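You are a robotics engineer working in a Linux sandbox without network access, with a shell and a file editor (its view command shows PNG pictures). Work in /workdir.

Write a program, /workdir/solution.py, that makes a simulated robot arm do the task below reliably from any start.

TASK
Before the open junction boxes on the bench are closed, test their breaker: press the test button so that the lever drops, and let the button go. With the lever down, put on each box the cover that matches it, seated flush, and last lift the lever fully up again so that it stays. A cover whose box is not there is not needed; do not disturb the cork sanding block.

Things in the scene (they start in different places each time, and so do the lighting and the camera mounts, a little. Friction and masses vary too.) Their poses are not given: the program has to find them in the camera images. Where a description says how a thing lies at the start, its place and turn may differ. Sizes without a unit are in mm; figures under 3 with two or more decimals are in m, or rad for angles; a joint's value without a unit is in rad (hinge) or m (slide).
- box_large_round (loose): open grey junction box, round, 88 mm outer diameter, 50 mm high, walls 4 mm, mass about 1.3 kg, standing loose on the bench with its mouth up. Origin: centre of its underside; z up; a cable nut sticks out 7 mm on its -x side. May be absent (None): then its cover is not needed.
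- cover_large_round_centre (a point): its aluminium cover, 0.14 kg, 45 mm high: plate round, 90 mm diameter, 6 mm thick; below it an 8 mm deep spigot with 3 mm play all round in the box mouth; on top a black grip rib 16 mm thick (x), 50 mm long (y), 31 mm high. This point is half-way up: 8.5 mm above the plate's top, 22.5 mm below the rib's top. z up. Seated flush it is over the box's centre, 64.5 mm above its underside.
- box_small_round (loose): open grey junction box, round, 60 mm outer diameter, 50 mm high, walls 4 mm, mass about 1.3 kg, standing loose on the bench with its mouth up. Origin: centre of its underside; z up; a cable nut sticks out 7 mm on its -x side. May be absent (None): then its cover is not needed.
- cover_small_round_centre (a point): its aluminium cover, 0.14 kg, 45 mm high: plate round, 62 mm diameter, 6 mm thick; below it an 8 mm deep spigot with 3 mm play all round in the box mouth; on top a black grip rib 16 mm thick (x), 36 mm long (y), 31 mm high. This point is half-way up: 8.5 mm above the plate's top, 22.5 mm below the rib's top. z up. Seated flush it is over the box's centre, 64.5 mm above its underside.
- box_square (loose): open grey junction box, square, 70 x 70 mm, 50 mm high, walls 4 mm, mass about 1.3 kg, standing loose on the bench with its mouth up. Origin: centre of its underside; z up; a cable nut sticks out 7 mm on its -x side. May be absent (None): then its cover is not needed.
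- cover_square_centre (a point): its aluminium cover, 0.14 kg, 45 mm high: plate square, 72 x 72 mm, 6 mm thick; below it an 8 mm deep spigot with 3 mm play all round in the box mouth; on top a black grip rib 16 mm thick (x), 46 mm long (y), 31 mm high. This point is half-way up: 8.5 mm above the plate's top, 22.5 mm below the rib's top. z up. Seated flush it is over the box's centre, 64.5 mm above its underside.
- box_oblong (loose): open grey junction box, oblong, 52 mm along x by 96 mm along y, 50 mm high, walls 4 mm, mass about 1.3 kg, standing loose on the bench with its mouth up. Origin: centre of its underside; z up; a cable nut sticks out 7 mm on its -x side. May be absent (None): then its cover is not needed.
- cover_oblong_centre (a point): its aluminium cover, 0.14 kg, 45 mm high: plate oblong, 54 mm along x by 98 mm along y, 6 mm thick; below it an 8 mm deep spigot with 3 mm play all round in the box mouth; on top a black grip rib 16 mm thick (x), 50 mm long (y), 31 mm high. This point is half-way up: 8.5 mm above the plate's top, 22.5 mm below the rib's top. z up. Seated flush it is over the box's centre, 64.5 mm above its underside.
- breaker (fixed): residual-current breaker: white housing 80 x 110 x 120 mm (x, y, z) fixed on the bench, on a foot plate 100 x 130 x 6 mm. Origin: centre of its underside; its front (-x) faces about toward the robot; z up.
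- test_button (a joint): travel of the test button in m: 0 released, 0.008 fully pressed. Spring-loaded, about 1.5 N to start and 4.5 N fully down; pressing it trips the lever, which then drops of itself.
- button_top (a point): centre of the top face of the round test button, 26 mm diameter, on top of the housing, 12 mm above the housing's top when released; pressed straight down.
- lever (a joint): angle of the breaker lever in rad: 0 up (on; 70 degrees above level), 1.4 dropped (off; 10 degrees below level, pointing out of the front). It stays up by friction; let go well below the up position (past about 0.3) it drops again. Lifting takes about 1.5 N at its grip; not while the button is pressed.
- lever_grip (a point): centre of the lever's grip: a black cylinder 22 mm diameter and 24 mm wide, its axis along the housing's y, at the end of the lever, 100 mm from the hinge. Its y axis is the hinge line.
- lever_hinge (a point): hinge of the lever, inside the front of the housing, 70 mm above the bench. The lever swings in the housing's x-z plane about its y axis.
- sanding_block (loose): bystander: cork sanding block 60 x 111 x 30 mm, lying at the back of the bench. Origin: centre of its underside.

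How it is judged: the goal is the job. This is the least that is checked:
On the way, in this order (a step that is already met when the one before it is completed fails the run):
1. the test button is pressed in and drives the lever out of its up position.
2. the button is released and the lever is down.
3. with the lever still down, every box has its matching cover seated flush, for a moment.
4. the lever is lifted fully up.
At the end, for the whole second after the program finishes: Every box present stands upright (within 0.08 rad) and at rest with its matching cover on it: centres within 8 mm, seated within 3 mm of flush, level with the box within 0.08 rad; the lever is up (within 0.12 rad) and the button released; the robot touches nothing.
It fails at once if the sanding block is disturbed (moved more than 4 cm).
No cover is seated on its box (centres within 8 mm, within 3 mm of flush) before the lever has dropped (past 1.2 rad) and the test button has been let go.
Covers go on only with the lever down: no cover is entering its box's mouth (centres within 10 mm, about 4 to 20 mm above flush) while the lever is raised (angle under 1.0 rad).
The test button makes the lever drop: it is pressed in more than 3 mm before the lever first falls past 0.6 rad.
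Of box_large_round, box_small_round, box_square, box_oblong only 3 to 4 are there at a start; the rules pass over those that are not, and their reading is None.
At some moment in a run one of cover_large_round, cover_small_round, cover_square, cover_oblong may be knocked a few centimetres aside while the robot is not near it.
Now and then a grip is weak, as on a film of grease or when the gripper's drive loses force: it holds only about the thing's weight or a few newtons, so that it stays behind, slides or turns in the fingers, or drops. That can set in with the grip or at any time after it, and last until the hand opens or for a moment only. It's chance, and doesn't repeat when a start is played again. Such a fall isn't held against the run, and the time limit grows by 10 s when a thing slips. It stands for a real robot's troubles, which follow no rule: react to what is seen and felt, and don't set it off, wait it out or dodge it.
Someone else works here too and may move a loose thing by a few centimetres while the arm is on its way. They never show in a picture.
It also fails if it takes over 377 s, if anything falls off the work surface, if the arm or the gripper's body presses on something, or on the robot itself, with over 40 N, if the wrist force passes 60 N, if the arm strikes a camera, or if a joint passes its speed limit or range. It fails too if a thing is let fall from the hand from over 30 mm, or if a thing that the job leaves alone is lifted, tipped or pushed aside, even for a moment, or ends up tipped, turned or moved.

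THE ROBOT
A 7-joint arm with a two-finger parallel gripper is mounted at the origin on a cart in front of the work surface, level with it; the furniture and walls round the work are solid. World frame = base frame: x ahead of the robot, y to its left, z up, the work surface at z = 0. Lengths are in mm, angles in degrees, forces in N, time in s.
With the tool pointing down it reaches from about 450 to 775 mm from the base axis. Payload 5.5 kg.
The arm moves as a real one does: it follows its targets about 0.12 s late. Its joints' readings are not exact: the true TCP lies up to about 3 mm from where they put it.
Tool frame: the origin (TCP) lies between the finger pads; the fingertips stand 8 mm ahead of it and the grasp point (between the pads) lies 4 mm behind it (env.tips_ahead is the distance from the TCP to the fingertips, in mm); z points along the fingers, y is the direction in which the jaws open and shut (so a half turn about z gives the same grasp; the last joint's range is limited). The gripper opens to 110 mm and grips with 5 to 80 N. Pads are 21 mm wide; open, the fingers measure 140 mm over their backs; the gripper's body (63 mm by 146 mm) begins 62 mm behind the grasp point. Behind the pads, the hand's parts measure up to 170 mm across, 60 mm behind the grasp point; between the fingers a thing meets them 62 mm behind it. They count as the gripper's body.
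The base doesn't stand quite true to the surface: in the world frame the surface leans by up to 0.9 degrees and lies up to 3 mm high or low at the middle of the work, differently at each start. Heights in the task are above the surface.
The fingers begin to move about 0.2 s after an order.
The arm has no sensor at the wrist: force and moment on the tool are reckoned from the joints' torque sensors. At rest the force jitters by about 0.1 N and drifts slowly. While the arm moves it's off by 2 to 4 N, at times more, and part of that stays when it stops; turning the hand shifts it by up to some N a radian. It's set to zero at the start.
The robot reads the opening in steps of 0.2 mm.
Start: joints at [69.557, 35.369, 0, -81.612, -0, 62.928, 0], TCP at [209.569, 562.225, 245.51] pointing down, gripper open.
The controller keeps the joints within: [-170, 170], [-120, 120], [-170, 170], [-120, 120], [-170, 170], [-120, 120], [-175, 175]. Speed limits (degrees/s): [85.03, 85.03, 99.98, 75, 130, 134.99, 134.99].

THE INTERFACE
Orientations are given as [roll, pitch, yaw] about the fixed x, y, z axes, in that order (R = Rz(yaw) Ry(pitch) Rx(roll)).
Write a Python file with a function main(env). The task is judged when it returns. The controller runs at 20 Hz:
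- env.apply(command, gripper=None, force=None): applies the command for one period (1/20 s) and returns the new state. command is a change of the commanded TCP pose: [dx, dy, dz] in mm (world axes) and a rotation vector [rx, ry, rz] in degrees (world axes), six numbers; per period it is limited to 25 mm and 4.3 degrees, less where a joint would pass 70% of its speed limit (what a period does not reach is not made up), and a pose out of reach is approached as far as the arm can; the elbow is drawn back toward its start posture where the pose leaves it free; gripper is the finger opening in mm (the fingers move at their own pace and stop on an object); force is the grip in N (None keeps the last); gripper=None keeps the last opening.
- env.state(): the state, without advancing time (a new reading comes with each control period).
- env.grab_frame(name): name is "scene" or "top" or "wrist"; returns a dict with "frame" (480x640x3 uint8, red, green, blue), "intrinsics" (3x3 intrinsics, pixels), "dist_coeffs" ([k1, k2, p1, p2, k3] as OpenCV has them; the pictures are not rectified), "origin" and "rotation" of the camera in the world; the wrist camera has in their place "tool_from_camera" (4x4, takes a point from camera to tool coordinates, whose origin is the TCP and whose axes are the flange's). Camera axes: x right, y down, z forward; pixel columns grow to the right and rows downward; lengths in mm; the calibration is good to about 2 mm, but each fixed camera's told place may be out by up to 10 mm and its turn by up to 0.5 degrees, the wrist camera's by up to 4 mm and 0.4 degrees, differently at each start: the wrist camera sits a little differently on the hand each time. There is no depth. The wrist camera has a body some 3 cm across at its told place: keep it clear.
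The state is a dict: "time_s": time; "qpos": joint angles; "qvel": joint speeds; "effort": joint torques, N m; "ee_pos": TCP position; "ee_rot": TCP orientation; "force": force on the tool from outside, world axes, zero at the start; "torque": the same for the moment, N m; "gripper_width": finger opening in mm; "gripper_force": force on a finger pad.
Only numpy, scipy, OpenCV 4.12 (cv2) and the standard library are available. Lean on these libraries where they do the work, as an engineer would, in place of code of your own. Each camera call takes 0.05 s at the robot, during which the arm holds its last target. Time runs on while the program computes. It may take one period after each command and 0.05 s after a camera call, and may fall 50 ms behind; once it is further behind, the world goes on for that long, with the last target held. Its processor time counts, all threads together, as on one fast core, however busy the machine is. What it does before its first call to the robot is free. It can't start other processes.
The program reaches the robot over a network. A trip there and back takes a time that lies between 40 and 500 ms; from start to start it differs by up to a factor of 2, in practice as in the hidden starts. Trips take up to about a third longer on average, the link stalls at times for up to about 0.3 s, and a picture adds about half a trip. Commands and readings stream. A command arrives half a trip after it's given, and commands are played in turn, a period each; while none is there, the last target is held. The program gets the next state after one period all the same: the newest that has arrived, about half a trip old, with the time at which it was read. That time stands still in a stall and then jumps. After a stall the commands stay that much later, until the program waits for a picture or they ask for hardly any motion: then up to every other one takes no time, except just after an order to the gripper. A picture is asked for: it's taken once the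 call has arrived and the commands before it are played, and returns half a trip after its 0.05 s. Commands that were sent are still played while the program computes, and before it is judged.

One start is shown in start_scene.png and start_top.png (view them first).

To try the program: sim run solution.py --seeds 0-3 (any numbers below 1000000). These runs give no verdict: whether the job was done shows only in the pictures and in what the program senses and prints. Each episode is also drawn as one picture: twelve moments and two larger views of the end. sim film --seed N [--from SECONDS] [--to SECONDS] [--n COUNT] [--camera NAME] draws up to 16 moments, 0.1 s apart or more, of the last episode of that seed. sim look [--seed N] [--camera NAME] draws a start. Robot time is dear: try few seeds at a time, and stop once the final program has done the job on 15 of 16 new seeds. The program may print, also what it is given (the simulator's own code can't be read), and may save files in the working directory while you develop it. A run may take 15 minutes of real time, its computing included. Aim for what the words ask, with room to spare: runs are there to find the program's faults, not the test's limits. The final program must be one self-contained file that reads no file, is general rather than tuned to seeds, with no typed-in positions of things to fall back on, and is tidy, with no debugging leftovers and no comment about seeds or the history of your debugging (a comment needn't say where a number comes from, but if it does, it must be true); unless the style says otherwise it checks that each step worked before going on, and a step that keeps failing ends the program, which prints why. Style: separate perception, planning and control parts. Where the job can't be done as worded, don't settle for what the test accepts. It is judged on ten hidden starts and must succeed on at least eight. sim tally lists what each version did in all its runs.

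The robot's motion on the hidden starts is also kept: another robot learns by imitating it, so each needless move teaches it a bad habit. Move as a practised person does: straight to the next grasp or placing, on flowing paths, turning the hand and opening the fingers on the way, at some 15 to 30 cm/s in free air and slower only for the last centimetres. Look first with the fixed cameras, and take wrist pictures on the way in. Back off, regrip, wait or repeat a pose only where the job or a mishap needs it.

View /workdir/start_scene.png

View /workdir/start_top.png

```bash
cd /workdir; ls -la; sim --help; sim run --help; sim look --help; sim film --help; nproc; python3 -V
```

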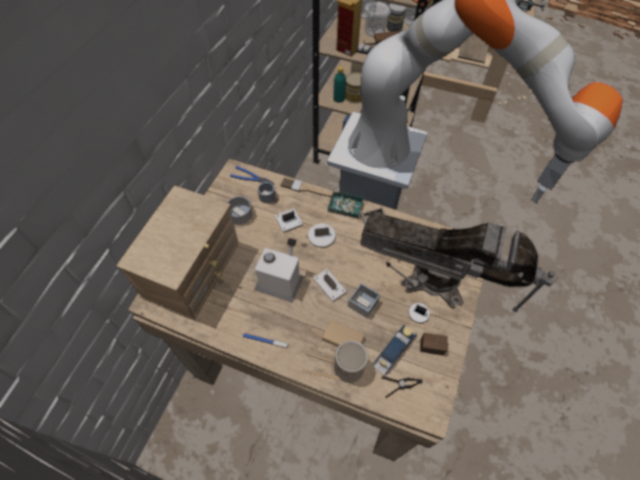

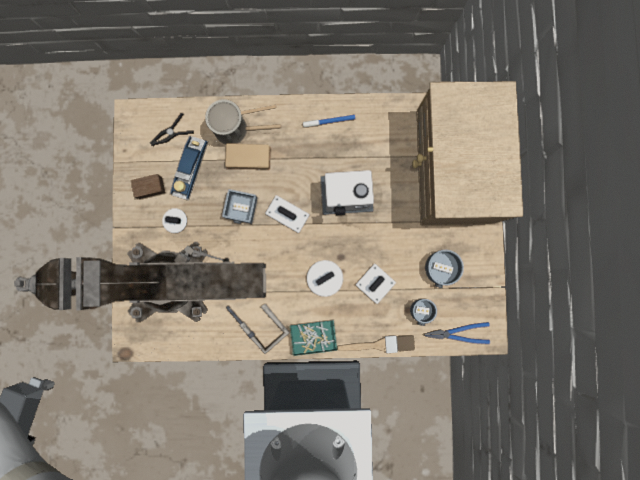

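```text
total 796
drwxr-xr-x  3 agent agent   4096 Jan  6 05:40 .
drwxr-xr-x 23 root  root    4096 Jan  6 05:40 ..
drwxr-xr-x  2 agent agent   4096 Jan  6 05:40 pics
-rw-r--r--  1 agent agent 377300 Jan  1  1970 start_scene.png
-rw-r--r--  1 agent agent 418449 Jan  1  1970 start_top.png
usage: sim [-h] {run,look,film,tally} ...

positional arguments:
  {run,look,film,tally}

options:
  -h, --help            show this help message and exit
usage: sim run [-h] [--seeds SEEDS] [--film] program

positional arguments:
  program

options:
  -h, --help     show this help message and exit
  --seeds SEEDS
  --film
usage: sim look [-h] [--seed SEED] [--camera CAMERA]

options:
  -h, --help       show this help message and exit
  --seed SEED
  --camera CAMERA
usage: sim film [-h] [--seed SEED] [--from START] [--to STOP] [--n N]
                [--camera CAMERA]

options:
  -h, --help       show this help message and exit
  --seed SEED
  --from START
  --to STOP
  --n N
  --camera CAMERA
4
Python 3.13.15
```

```bash
cd /workdir; for s in 0 1 2 3 4 5; do sim look --seed $s --camera top; done; sim look --seed 0 --camera wrist;  sim look --seed 0; ls pics; sim tally
```

```text
picture: /workdir/pics/look_1.png
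picture: /workdir/pics/look_2.png
picture: /workdir/pics/look_3.png
picture: /workdir/pics/look_4.png
picture: /workdir/pics/look_5.png
picture: /workdir/pics/look_6.png
picture: /workdir/pics/look_7.png
picture: /workdir/pics/look_8.png
look_1.png
look_2.png
look_3.png
look_4.png
look_5.png
look_6.png
look_7.png
look_8.png
no runs yet
```

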